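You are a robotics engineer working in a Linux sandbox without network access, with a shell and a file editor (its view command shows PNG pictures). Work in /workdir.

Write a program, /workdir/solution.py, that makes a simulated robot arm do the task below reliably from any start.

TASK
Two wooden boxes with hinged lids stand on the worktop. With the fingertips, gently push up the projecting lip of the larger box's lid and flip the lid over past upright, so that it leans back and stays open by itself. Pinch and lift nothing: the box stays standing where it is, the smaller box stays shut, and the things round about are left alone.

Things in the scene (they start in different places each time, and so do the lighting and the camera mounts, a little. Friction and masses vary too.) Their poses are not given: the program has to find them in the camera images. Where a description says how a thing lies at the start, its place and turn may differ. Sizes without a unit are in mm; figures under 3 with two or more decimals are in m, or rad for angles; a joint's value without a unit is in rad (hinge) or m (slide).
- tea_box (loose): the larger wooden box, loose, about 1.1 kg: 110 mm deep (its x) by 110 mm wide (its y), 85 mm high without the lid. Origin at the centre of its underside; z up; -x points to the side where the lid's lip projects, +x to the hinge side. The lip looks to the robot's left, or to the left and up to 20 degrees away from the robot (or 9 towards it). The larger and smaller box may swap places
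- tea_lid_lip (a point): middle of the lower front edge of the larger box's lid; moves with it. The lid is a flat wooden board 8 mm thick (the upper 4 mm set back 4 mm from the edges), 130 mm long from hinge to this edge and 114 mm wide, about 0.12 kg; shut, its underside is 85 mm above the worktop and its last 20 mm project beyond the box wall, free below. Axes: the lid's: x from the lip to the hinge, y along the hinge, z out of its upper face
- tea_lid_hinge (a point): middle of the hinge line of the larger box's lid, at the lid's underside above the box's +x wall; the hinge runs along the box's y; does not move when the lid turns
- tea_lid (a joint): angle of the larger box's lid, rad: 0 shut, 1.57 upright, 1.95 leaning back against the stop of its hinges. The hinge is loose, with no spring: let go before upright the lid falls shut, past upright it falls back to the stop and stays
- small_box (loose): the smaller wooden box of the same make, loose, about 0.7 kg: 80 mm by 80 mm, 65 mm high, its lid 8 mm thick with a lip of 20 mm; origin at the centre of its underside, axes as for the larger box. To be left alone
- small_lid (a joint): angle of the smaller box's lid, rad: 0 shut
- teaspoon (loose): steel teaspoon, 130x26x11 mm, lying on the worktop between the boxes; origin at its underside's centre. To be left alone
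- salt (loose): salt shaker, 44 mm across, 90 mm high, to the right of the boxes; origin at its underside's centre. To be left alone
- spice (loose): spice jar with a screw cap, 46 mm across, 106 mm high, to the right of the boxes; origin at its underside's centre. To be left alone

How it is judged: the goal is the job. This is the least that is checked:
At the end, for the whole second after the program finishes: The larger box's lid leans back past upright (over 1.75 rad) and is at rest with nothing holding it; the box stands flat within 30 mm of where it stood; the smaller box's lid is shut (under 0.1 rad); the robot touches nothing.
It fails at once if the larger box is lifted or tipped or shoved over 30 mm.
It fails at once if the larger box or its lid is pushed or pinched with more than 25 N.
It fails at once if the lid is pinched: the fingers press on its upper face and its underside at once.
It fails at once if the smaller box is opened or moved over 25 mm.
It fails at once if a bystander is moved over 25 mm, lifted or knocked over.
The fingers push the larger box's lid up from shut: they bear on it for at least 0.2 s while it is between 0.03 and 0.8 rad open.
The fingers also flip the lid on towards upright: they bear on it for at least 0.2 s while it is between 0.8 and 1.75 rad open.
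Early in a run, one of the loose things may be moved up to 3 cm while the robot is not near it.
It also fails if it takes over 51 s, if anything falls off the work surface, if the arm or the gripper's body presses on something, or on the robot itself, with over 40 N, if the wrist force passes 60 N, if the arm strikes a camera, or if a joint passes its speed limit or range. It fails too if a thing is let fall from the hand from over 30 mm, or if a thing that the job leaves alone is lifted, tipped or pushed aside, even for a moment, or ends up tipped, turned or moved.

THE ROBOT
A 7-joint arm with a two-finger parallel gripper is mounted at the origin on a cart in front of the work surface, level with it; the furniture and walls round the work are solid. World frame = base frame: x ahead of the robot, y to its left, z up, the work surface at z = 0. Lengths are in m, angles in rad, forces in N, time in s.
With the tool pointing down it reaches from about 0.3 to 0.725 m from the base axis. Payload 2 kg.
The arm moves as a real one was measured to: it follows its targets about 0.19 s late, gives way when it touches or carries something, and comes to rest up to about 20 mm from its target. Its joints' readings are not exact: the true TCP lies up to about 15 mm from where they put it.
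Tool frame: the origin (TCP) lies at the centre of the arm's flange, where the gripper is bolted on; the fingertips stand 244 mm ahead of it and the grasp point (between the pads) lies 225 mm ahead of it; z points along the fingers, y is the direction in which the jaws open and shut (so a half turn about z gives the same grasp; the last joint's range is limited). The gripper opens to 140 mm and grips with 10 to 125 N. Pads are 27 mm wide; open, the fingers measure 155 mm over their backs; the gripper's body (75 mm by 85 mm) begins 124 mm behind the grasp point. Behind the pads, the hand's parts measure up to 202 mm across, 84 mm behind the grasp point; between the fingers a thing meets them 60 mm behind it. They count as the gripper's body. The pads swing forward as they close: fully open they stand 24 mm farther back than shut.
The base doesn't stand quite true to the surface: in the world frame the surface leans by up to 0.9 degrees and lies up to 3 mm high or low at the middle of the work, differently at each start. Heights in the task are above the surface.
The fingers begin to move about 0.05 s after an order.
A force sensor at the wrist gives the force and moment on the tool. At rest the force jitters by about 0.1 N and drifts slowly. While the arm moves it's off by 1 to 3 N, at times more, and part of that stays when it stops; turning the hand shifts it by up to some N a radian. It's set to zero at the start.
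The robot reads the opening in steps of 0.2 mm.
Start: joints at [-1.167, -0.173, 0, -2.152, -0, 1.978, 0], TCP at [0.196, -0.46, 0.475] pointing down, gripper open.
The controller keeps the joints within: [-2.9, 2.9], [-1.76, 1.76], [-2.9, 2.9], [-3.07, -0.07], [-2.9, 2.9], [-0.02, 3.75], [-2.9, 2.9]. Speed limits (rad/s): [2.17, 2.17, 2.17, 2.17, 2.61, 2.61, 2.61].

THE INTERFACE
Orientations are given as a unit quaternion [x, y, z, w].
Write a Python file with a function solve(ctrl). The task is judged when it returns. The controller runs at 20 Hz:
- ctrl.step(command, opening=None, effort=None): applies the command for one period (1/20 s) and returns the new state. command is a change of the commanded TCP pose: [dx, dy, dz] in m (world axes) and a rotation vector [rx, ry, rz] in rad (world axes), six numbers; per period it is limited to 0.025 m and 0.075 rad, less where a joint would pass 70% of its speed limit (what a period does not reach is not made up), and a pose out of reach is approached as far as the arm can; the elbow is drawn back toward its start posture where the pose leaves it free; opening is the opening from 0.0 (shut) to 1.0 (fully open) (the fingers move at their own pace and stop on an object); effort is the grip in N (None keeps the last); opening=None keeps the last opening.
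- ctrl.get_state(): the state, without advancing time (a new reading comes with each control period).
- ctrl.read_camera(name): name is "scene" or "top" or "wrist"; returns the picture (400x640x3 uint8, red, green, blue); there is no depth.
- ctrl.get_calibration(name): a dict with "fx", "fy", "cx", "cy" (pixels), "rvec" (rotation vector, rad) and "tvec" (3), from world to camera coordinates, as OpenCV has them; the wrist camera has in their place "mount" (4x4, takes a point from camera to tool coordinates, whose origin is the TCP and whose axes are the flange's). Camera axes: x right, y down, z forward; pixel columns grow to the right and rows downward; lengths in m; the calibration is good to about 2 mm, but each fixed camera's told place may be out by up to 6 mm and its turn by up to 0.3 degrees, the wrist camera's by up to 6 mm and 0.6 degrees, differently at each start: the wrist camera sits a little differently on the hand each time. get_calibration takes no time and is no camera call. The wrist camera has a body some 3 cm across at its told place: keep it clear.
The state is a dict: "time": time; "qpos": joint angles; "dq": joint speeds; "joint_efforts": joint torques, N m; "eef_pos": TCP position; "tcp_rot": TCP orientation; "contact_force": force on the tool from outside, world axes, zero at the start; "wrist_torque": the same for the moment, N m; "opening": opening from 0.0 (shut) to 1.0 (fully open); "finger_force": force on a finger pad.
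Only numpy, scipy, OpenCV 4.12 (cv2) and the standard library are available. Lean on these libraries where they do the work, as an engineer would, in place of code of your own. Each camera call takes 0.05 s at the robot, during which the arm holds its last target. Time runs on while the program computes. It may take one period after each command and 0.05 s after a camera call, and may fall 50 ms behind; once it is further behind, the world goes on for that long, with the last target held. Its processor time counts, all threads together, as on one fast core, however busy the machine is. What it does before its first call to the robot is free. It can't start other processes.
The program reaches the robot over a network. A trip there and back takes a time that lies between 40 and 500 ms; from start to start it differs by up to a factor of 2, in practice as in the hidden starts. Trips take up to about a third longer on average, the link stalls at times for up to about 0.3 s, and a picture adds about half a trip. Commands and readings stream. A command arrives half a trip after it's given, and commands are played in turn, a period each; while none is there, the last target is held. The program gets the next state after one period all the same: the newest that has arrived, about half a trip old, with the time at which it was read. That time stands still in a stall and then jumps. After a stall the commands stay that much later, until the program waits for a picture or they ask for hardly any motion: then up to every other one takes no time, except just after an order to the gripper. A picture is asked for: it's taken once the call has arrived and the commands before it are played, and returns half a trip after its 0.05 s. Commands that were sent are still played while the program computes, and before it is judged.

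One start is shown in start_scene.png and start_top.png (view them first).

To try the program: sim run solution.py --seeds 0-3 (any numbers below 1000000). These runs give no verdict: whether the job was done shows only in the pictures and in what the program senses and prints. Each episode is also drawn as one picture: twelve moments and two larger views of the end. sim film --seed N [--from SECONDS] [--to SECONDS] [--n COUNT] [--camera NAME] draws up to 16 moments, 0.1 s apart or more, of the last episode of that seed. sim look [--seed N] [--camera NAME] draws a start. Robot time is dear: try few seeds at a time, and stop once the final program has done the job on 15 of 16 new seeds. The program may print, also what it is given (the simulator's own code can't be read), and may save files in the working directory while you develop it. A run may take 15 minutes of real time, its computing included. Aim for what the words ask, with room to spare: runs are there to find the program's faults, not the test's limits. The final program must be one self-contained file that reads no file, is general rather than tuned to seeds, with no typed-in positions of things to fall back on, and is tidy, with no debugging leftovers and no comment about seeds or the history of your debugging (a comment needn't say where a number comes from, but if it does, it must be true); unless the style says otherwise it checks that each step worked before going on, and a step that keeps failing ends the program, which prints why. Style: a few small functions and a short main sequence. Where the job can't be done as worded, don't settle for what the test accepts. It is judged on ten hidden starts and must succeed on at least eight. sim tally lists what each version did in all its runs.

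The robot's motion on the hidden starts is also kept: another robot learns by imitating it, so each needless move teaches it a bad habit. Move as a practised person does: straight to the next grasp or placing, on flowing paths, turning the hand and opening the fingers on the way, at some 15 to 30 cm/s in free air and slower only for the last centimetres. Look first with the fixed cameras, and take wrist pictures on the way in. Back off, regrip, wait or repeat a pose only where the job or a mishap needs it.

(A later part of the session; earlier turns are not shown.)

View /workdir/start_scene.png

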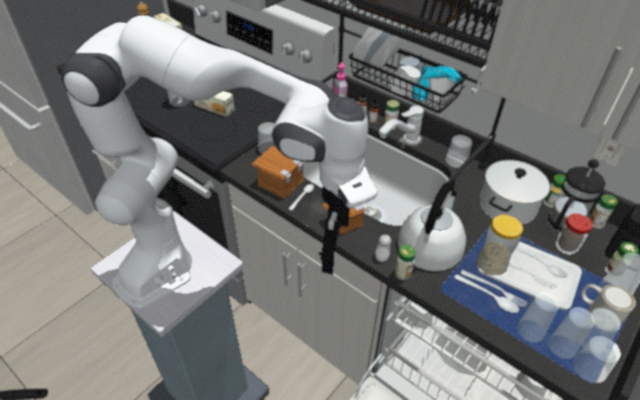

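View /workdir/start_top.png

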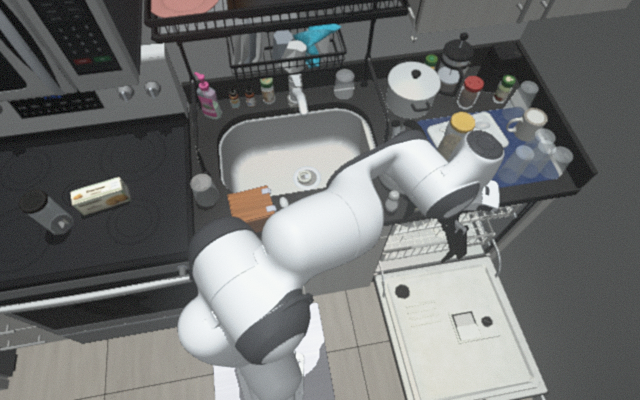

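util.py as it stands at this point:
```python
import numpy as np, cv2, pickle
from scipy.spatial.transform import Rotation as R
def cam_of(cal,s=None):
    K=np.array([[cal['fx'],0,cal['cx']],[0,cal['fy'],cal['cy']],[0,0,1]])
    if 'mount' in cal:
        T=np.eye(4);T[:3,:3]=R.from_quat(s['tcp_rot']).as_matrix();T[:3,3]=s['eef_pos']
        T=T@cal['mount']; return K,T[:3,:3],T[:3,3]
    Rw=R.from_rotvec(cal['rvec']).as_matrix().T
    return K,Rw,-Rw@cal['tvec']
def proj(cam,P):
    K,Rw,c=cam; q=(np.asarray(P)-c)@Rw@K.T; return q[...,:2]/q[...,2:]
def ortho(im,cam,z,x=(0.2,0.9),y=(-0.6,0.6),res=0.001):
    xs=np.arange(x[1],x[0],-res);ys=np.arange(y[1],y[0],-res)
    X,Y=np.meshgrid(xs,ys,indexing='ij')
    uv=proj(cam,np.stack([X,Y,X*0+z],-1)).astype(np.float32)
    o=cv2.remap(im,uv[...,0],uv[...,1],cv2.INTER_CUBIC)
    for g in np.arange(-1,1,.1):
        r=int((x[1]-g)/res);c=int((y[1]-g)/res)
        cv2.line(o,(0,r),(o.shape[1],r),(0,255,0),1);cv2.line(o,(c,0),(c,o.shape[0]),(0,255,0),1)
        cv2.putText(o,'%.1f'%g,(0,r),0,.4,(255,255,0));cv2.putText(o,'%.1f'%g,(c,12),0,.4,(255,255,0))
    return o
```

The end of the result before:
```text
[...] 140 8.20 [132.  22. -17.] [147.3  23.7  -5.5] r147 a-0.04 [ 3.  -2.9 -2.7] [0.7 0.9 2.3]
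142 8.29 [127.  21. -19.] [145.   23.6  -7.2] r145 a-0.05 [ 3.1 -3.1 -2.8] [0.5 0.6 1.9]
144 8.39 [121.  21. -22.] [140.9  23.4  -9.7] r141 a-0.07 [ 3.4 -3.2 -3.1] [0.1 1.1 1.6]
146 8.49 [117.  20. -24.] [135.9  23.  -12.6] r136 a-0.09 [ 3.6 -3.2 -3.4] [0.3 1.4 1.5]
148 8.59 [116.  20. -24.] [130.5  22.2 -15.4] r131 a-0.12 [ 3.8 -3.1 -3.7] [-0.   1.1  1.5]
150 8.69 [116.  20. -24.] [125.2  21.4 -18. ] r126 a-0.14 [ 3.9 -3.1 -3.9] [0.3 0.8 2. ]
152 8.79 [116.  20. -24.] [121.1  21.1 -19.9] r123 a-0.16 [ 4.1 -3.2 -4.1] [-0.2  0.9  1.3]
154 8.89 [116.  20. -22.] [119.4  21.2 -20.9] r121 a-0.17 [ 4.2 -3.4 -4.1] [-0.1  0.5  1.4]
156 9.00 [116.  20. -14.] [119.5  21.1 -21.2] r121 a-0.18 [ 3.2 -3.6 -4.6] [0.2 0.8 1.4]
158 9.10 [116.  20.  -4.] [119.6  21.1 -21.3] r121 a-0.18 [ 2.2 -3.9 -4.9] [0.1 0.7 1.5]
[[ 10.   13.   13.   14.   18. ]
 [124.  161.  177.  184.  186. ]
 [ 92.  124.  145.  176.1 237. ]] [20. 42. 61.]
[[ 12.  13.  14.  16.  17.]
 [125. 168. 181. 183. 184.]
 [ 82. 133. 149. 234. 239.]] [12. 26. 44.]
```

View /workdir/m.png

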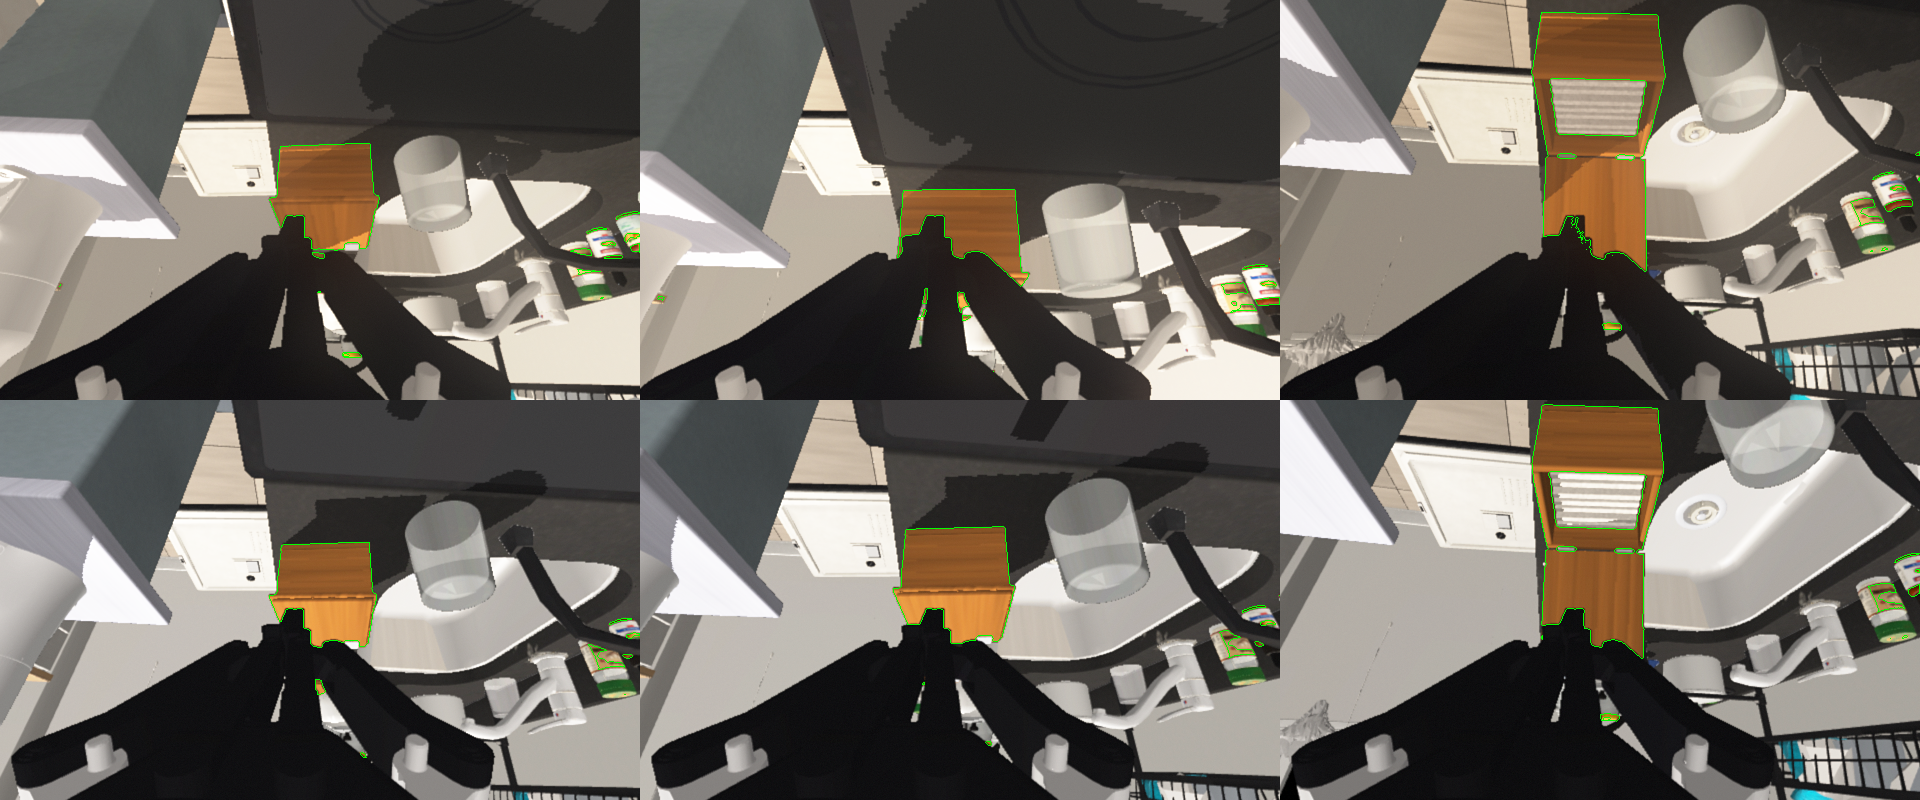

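```bash
cd /workdir; sed -n 1,60p solution.py; wc -l solution.py; sim run solution.py --seeds 200-207
```

```text
"""Flip open the lid of the larger wooden box with the shut fingertips.

The hand slants down towards the box from the side of the lip, slips the upper
corner of its fingertips under the lip and follows an arc about the hinge.

A box pose is (x, y, z, yaw): the middle of the hinge line and the direction of
the lip. Points on the box are (out towards the lip, along the hinge, up).
"""
from collections import deque

import cv2
import numpy as np
from scipy.interpolate import BPoly
from scipy.optimize import least_squares
from scipy.spatial.transform import Rotation, Slerp

PERIOD = 0.05
UP = np.array([0.0, 0.0, 1.0])
LEFT = np.pi / 2

# The larger box.
SIDE, HEIGHT, LID_LENGTH, LID_WIDTH, LID_STEP, LID_STOP = 0.110, 0.085, 0.130, 0.114, 0.004, 1.95

# The gripper, in the tool frame. TIP is the fingertip corner that goes under the lip;
# it makes contact LEAD sooner than the wrist camera predicts.
PAD_HALF, JAW_HALF, REACH_OPEN, REACH_SHUT = 0.0135, 0.070, 0.220, 0.244
SLANT, LEAD = np.radians(40), 0.0035
TIP = np.array([PAD_HALF + LEAD * np.sin(SLANT), 0.0, REACH_SHUT + LEAD * np.cos(SLANT)])

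# The way of TIP on the box; it keeps to the robot's half of the lip.
ASIDE = 0.020
ABOVE = np.array([0.167, ASIDE, 0.080])
FACING = np.array([0.148, ASIDE, -0.017])
UNDER = np.array([0.116, ASIDE, -0.024])
CLEAR = np.array([0.055, ASIDE, 0.135])
PUSH_RADIUS, RELEASE_ANGLE = 0.108, 1.72

MAX_STEP, ACCELERATION, TURN_RATE = 0.022, 0.5, 0.5
FORCE_LIMIT = 8.0
ATTEMPTS = 3


class Mishap(Exception):
    """A step did not work."""


# ---------------------------------------------------------------- geometry

def cuboid(xs, ys, zs):
    return np.array([[x, y, z] for x in xs for y in ys for z in zs])


def on_box(box, points):
    return box[:3] + points @ Rotation.from_rotvec(box[3] * UP).as_matrix().T


BODY = cuboid((0, SIDE), (-SIDE / 2, SIDE / 2), (-HEIGHT, 0))
BOARD = cuboid((0, LID_LENGTH), (-LID_WIDTH / 2, LID_WIDTH / 2), (0, LID_STEP))
PANEL = cuboid((LID_STEP, LID_LENGTH - LID_STEP),
               (LID_STEP - LID_WIDTH / 2, LID_WIDTH / 2 - LID_STEP), (LID_STEP, 2 * LID_STEP))
355 solution.py
seed 200: ran (10.91 s)
  peaks (forces smoothed over 0.04 s; joint_speed as a share of its limit): {'wrist_N': 2.11, 'joint_speed': 0.58}
  printed:
    the lid is open
seed 201: ran (11.33 s)
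  peaks (forces smoothed over 0.04 s; joint_speed as a share of its limit): {'wrist_N': 1.89, 'joint_speed': 0.56}
  printed:
    the lid is open
seed 202: ran (10.98 s)
  peaks (forces smoothed over 0.04 s; joint_speed as a share of its limit): {'wrist_N': 2.15, 'joint_speed': 0.58}
  printed:
    the lid is open
seed 203: ran (11.21 s)
  peaks (forces smoothed over 0.04 s; joint_speed as a share of its limit): {'wrist_N': 2.0, 'joint_speed': 0.58}
  printed:
    the lid is open
seed 204: ran (11.51 s)
  peaks (forces smoothed over 0.04 s; joint_speed as a share of its limit): {'wrist_N': 1.83, 'joint_speed': 0.57}
  printed:
    the lid is open
seed 205: ran (11.83 s)
  peaks (forces smoothed over 0.04 s; joint_speed as a share of its limit): {'wrist_N': 2.53, 'joint_speed': 0.59}
  printed:
    the lid is open
seed 206: ran (11.55 s)
  peaks (forces smoothed over 0.04 s; joint_speed as a share of its limit): {'wrist_N': 2.44, 'joint_speed': 0.58}
  printed:
    the lid is open
seed 207: ran (11.57 s)
  peaks (forces smoothed over 0.04 s; joint_speed as a share of its limit): {'wrist_N': 1.83, 'joint_speed': 0.59}
  printed:
    the lid is open
seed 200 drawn, picture: /workdir/pics/film_23_200.png
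seed 201 drawn, picture: /workdir/pics/film_23_201.png
seed 202 drawn, picture: /workdir/pics/film_23_202.png
seed 203 drawn, picture: /workdir/pics/film_23_203.png
seed 204 drawn, picture: /workdir/pics/film_23_204.png
seed 205 drawn, picture: /workdir/pics/film_23_205.png
seed 206 drawn, picture: /workdir/pics/film_23_206.png
seed 207 drawn, picture: /workdir/pics/film_23_207.png
8 run
```

```bash
cd /workdir; cat > mont.py <<'E'
import cv2,numpy as np,sys,glob
rows=[]
for s in range(int(sys.argv[1]),int(sys.argv[2])+1):
    im=cv2.imread(sorted(glob.glob(f'pics/film_*_{s}.png'))[-1])
    fr=lambda i:cv2.resize(im[225*(i//4):,300*(i%4):][55:165,85:235],None,fx=2.2,fy=2.2,interpolation=cv2.INTER_CUBIC)[:240]
    r=np.hstack([fr(0),fr(4),fr(7),fr(11),cv2.resize(im[675:1000,120:445],(240,240)),cv2.resize(im[840:970,780:1050],(498,240),interpolation=cv2.INTER_CUBIC)])
    cv2.putText(r,str(s),(3,20),0,.7,(0,255,255),2);rows.append(r)
cv2.imwrite('m.png',np.vstack(rows))
E
python3 mont.py 200 207
```

View /workdir/m.png

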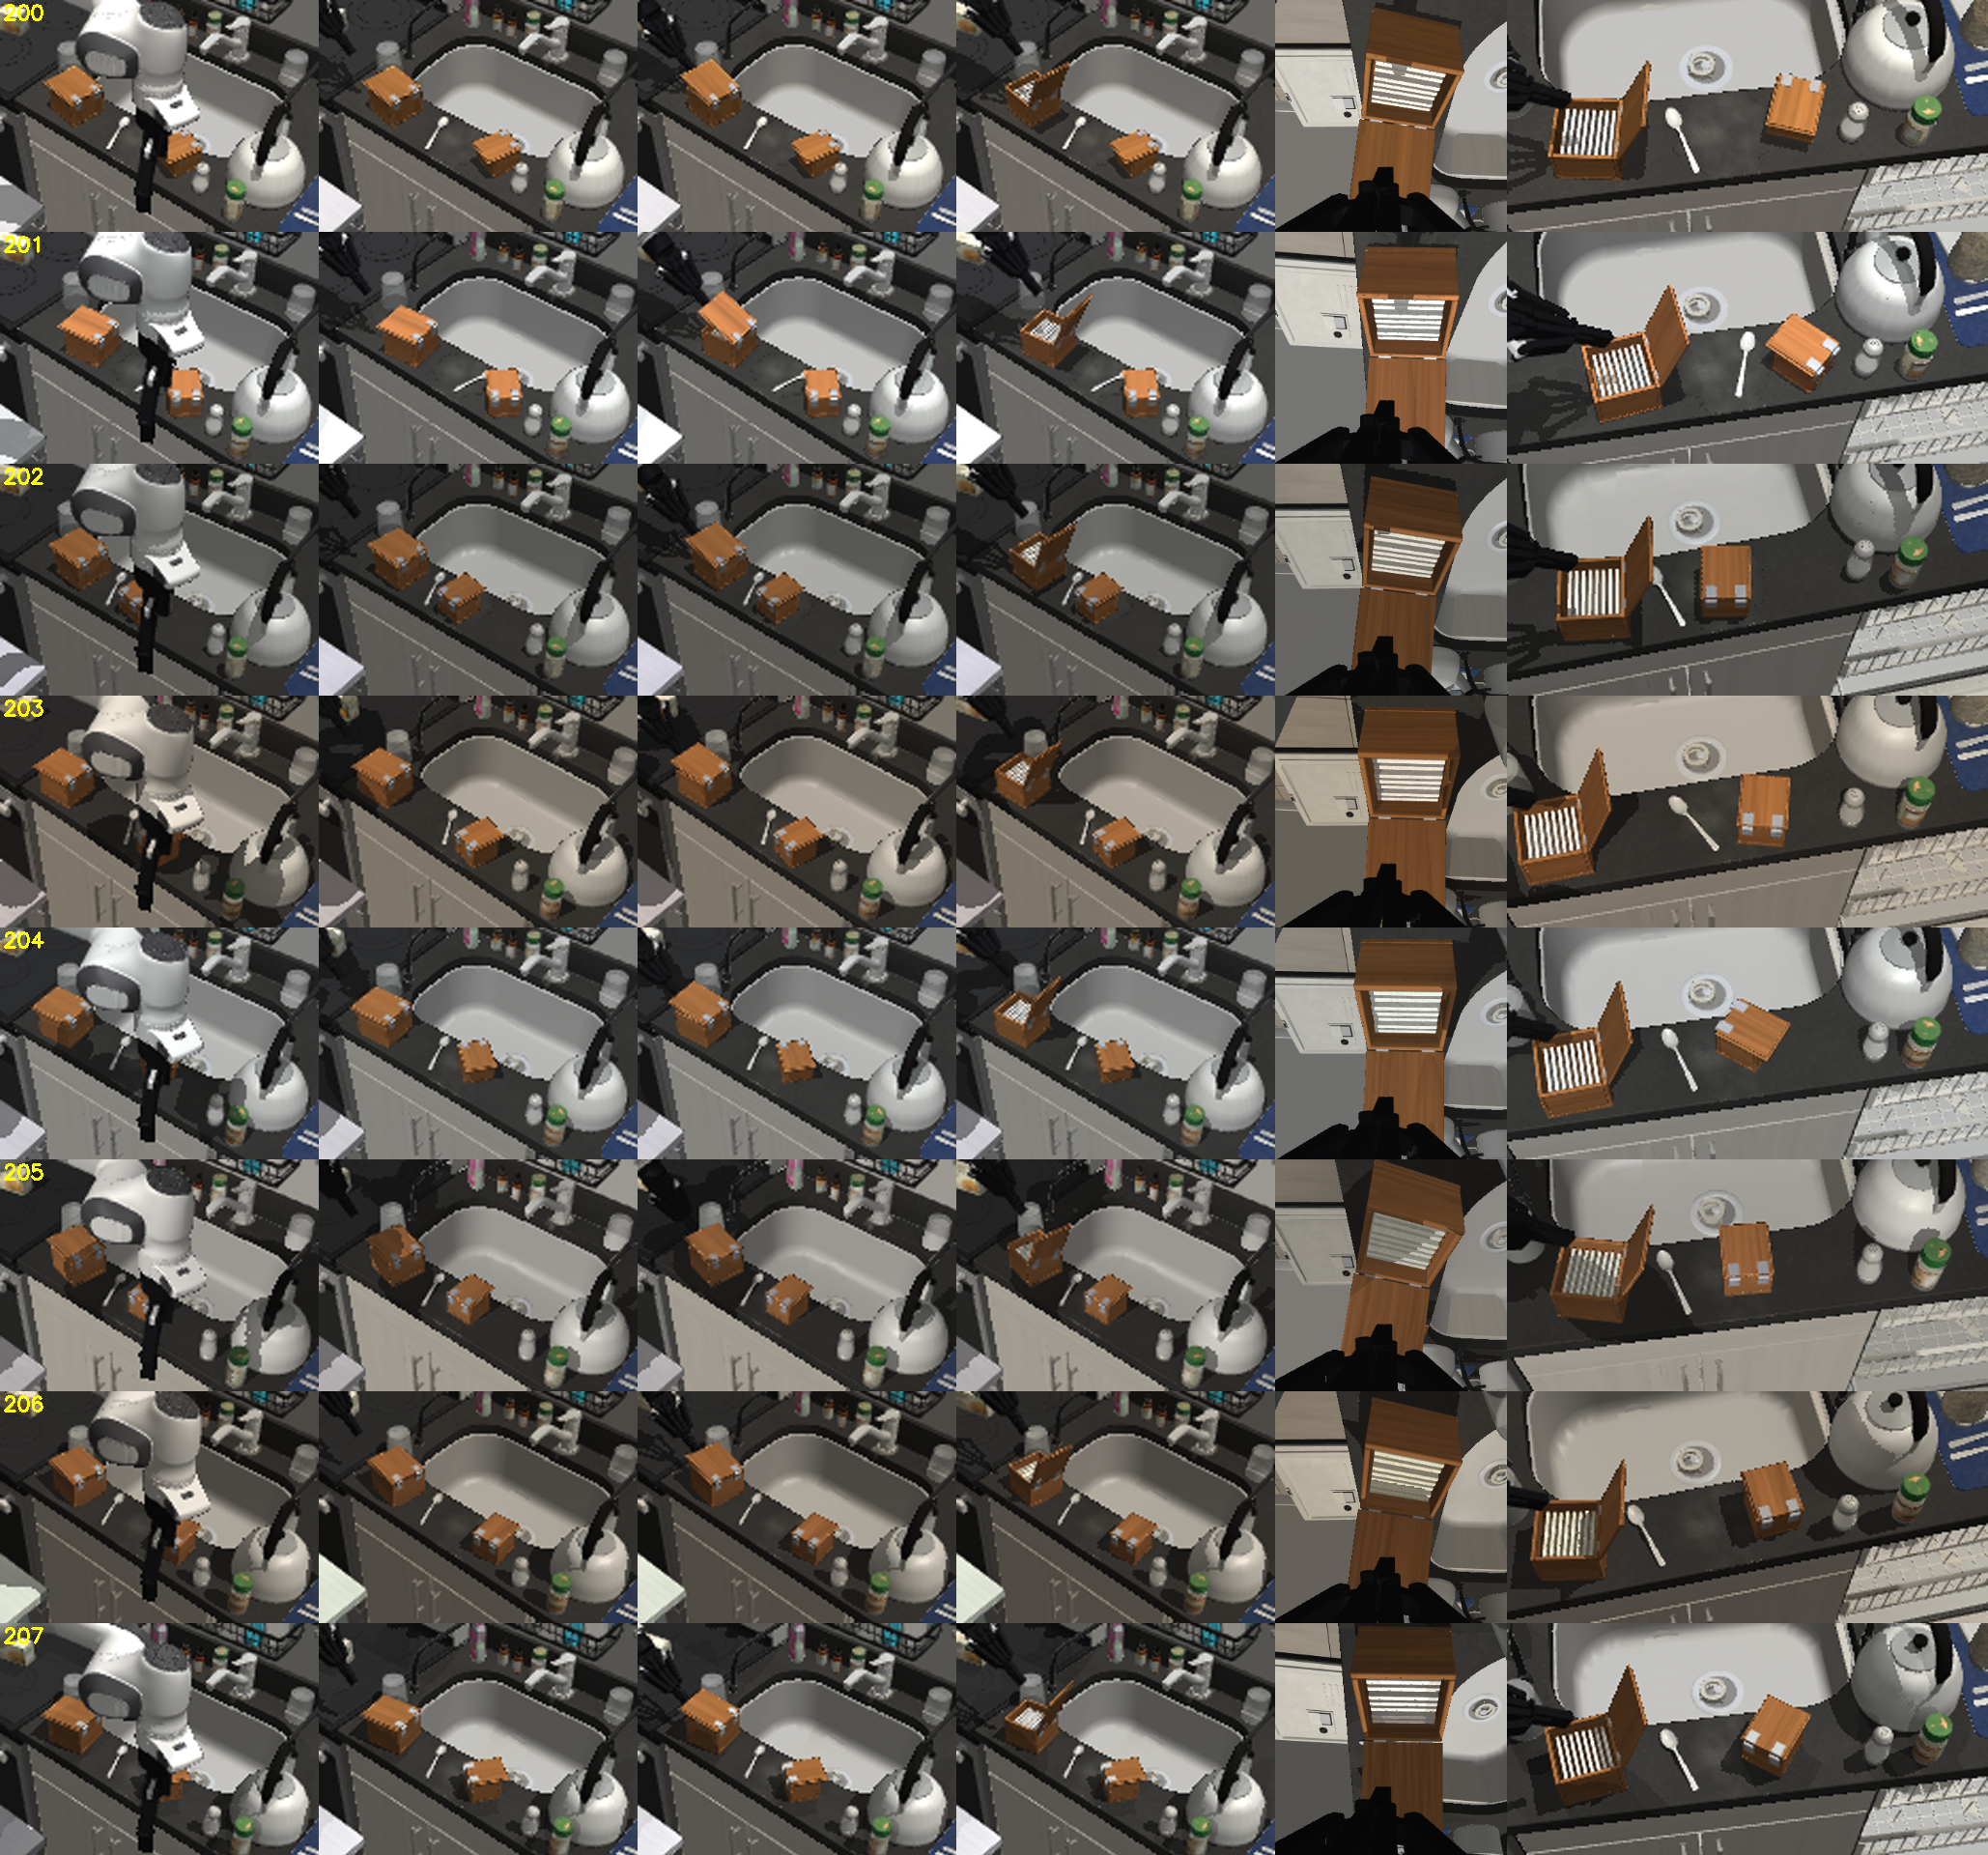

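```bash
cd /workdir; cat > pick.py <<'E'
from util import *
import solution as S, subprocess
d=pickle.load(open('data/p0_0.pkl','rb'));out=[];k=208
while len(out)<8:
    p=subprocess.run(f'sim look --seed {k} --camera wrist',shell=True,capture_output=True,text=True).stdout.split()[-1]
    im=cv2.imread(p)[...,::-1].copy()
    if S.wood_mask(im)[:280,400:].sum()/255>11500: out.append(k)
    k+=1
print(','.join(map(str,out)))
E
S=$(python3 pick.py); echo $S | tee seeds.txt; sim run solution.py --seeds $S
```

```text
209,210,212,213,219,220,222,223
seed 209: ran (10.15 s)
  peaks (forces smoothed over 0.04 s; joint_speed as a share of its limit): {'wrist_N': 2.06, 'joint_speed': 0.58}
  printed:
    the lid is open
seed 210: ran (10.28 s)
  peaks (forces smoothed over 0.04 s; joint_speed as a share of its limit): {'wrist_N': 2.3, 'joint_speed': 0.51}
  printed:
    the lid is open
seed 212: ran (10.02 s)
  peaks (forces smoothed over 0.04 s; joint_speed as a share of its limit): {'wrist_N': 2.15, 'joint_speed': 0.57}
  printed:
    the lid is open
seed 213: ran (10.37 s)
  peaks (forces smoothed over 0.04 s; joint_speed as a share of its limit): {'wrist_N': 2.22, 'joint_speed': 0.52}
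  printed:
    the lid is open
seed 219: ran (9.88 s)
  peaks (forces smoothed over 0.04 s; joint_speed as a share of its limit): {'wrist_N': 2.09, 'joint_speed': 0.56}
  printed:
    the lid is open
seed 220: ran (10.53 s)
  peaks (forces smoothed over 0.04 s; joint_speed as a share of its limit): {'wrist_N': 2.05, 'joint_speed': 0.54}
  printed:
    the lid is open
seed 222: ran (10.16 s)
  peaks (forces smoothed over 0.04 s; joint_speed as a share of its limit): {'wrist_N': 2.1, 'joint_speed': 0.57}
  printed:
    the lid is open
seed 223: ran (10.77 s)
  peaks (forces smoothed over 0.04 s; joint_speed as a share of its limit): {'wrist_N': 2.47, 'joint_speed': 0.55}
  printed:
    the lid is open
seed 209 drawn, picture: /workdir/pics/film_31_209.png
seed 210 drawn, picture: /workdir/pics/film_31_210.png
seed 212 drawn, picture: /workdir/pics/film_31_212.png
seed 213 drawn, picture: /workdir/pics/film_31_213.png
seed 219 drawn, picture: /workdir/pics/film_31_219.png
seed 220 drawn, picture: /workdir/pics/film_31_220.png
seed 222 drawn, picture: /workdir/pics/film_31_222.png
seed 223 drawn, picture: /workdir/pics/film_31_223.png
8 run
```

```bash
cd /workdir; sed -i "s/for s in range.*:/for s in open('seeds.txt').read().strip().split(','):/" mont.py; python3 mont.py; sim tally; sim film --seed 223 --from 4.4 --to 9.4 --n 16 --camera scene
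```

View /workdir/m.png

```text
version 1, probe0.py: 2 runs, on seeds 0-1; peak wrist force 0 N, highest fall 0 mm, largest shift of a thing to be left alone 0 mm
version 2, probe1.py: 2 runs, on seeds 0-1; peak wrist force 1 N, highest fall 0 mm, largest shift of a thing to be left alone 0 mm
version 3, dev.py: 6 runs, on seeds 0-1,4-7; peak wrist force 3 N, highest fall 0 mm, largest shift of a thing to be left alone 1 mm
version 4, probe2.py: 3 runs, on seeds 4-6; peak wrist force 4 N, highest fall 0 mm, largest shift of a thing to be left alone 0 mm
version 5, probe3a.py: 1 runs, on seeds 111; peak wrist force 2 N, highest fall 0 mm, largest shift of a thing to be left alone 0 mm
version 6, probe3b.py: 1 runs, on seeds 117; peak wrist force 16 N, highest fall 0 mm, largest shift of a thing to be left alone 2 mm
version 7, solution.py as it stands: 16 runs, on seeds 200-207,209-210,212-213,219-220,222-223; peak wrist force 2 N, highest fall 0 mm, largest shift of a thing to be left alone 2 mm
picture: /workdir/pics/part_2_223.png
```

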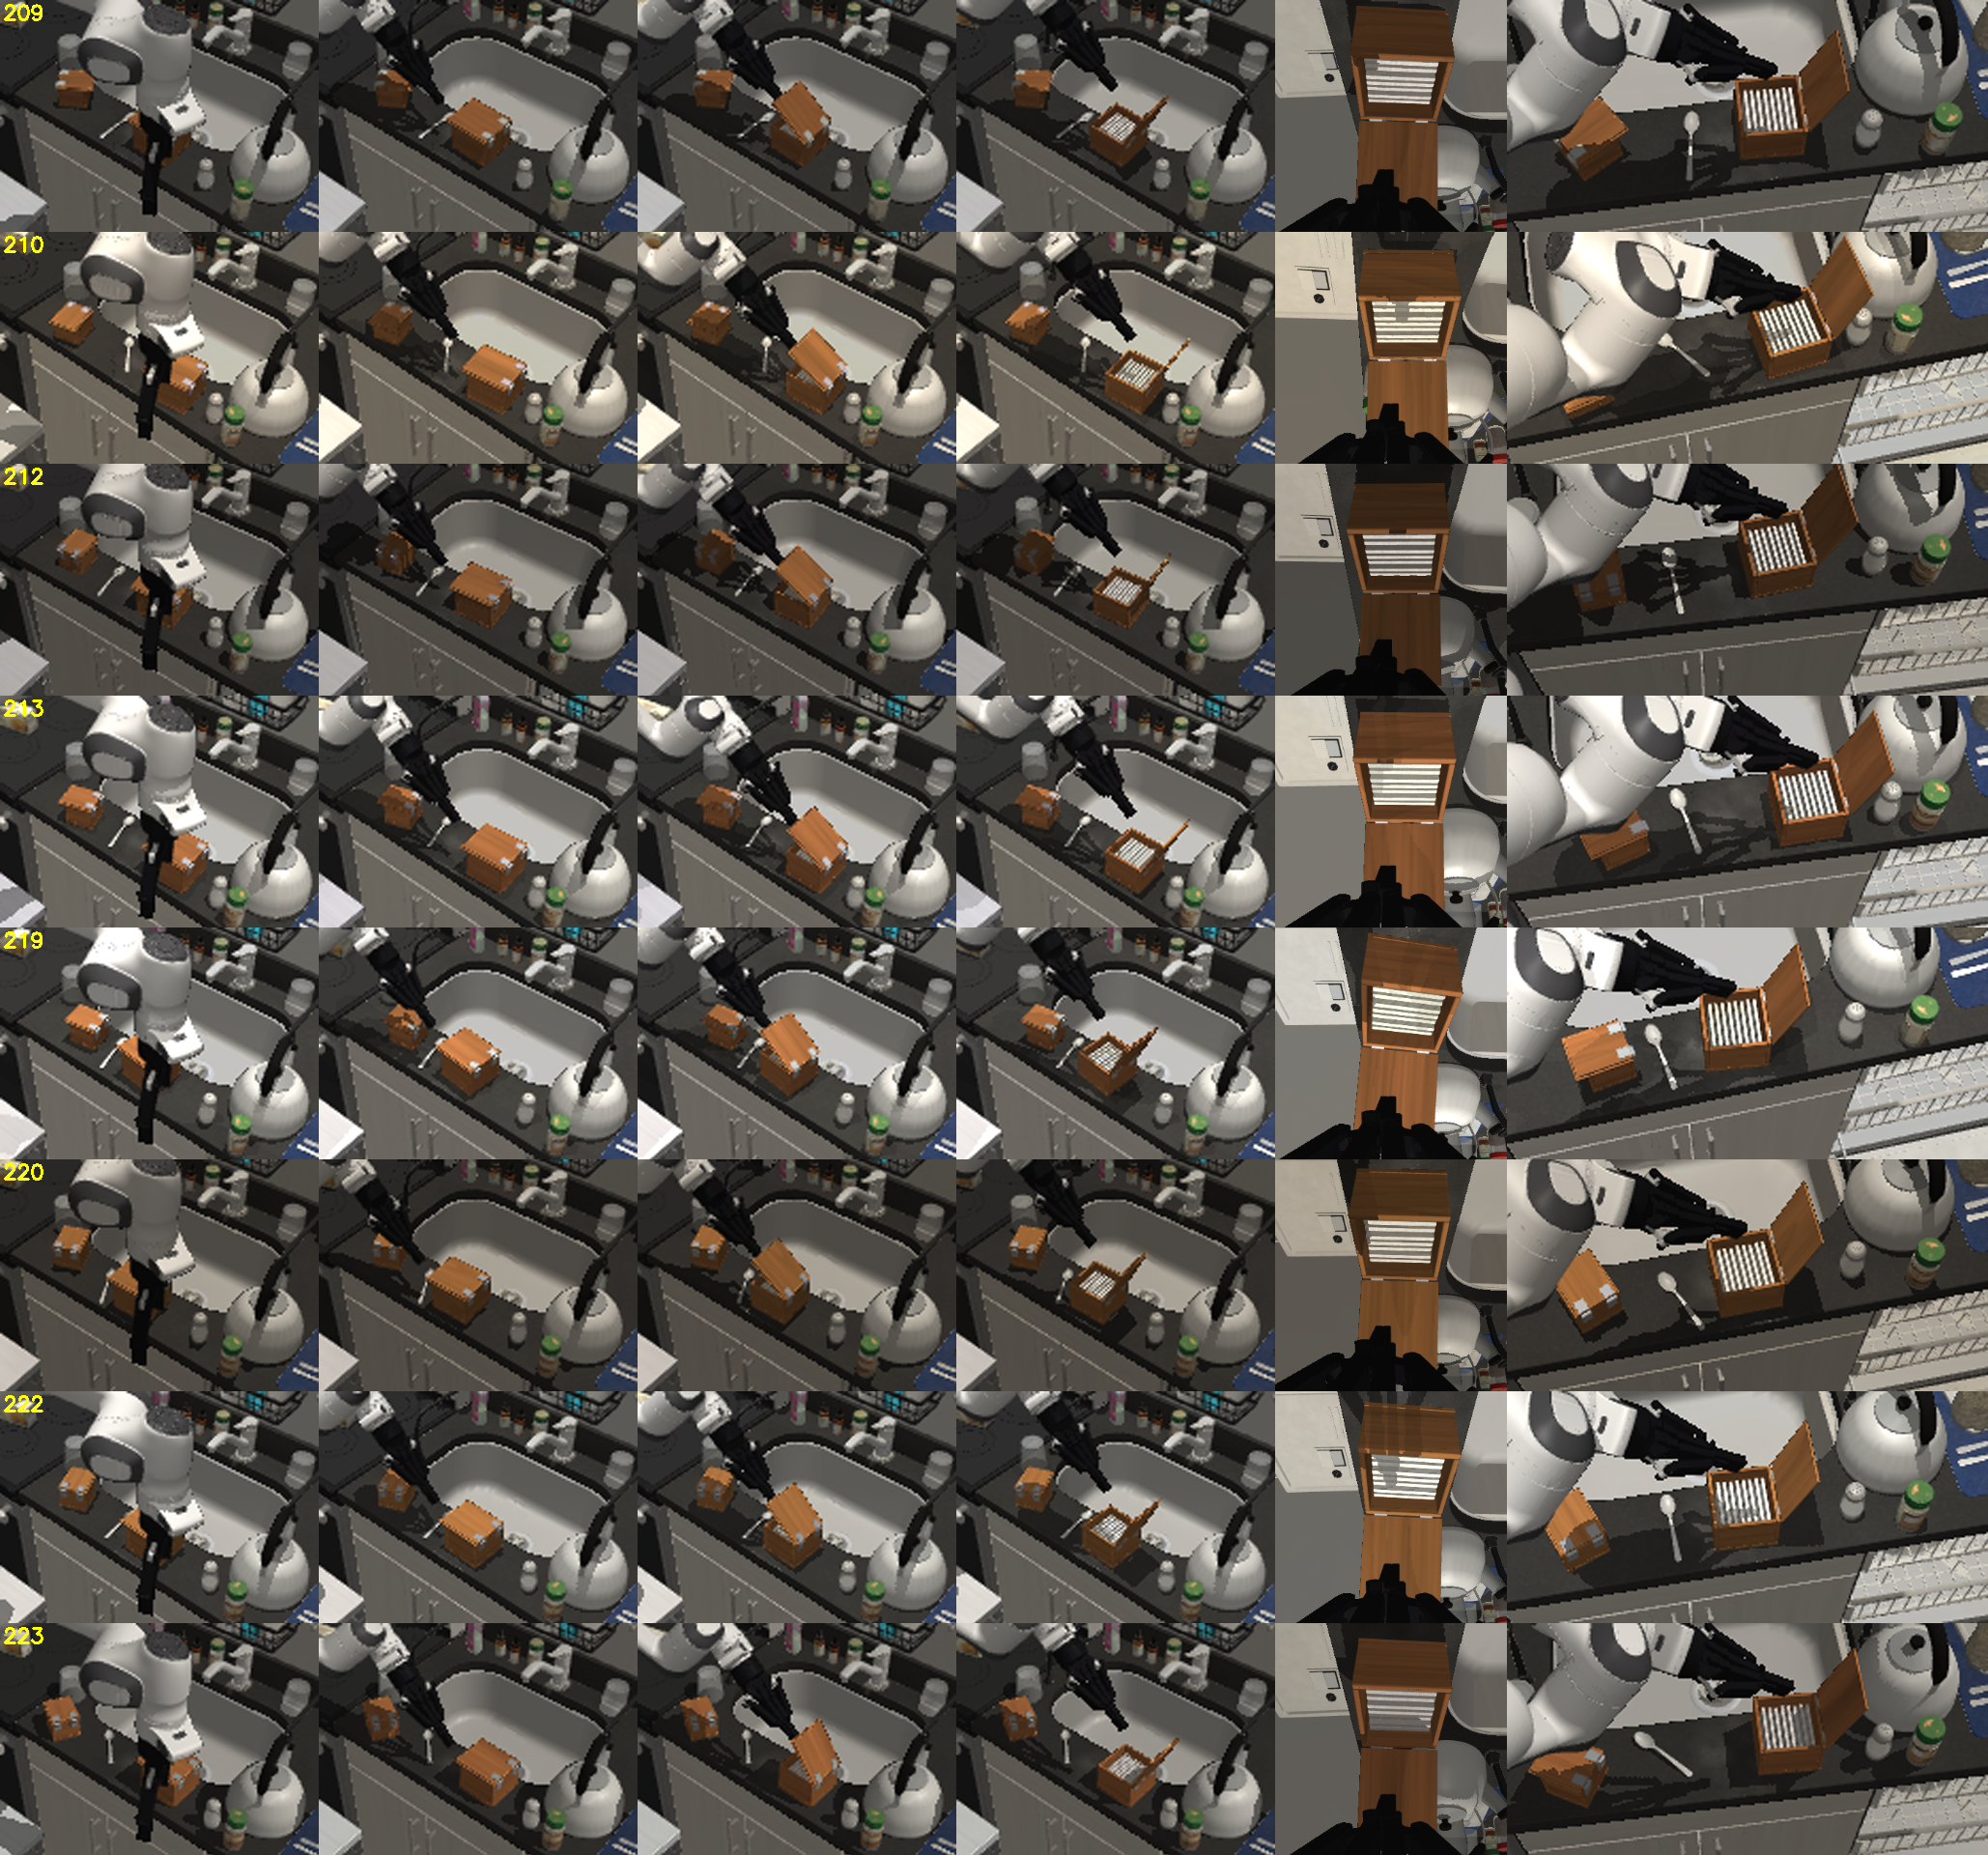

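```bash
cd /workdir; mkdir -p scratch; mv probe*.py t[0-9].py dev.py ana.py summ.py endfit.py mont.py pick.py rec.py util.py vis.py seeds.txt m.png m2.png data looks scratch/; rm -rf __pycache__; ls; sim tally | tail -1
```

```text
pics
scratch
solution.py
start_scene.png
start_top.png
version 7, solution.py as it stands: 16 runs, on seeds 200-207,209-210,212-213,219-220,222-223; peak wrist force 2 N, highest fall 0 mm, largest shift of a thing to be left alone 2 mm
```

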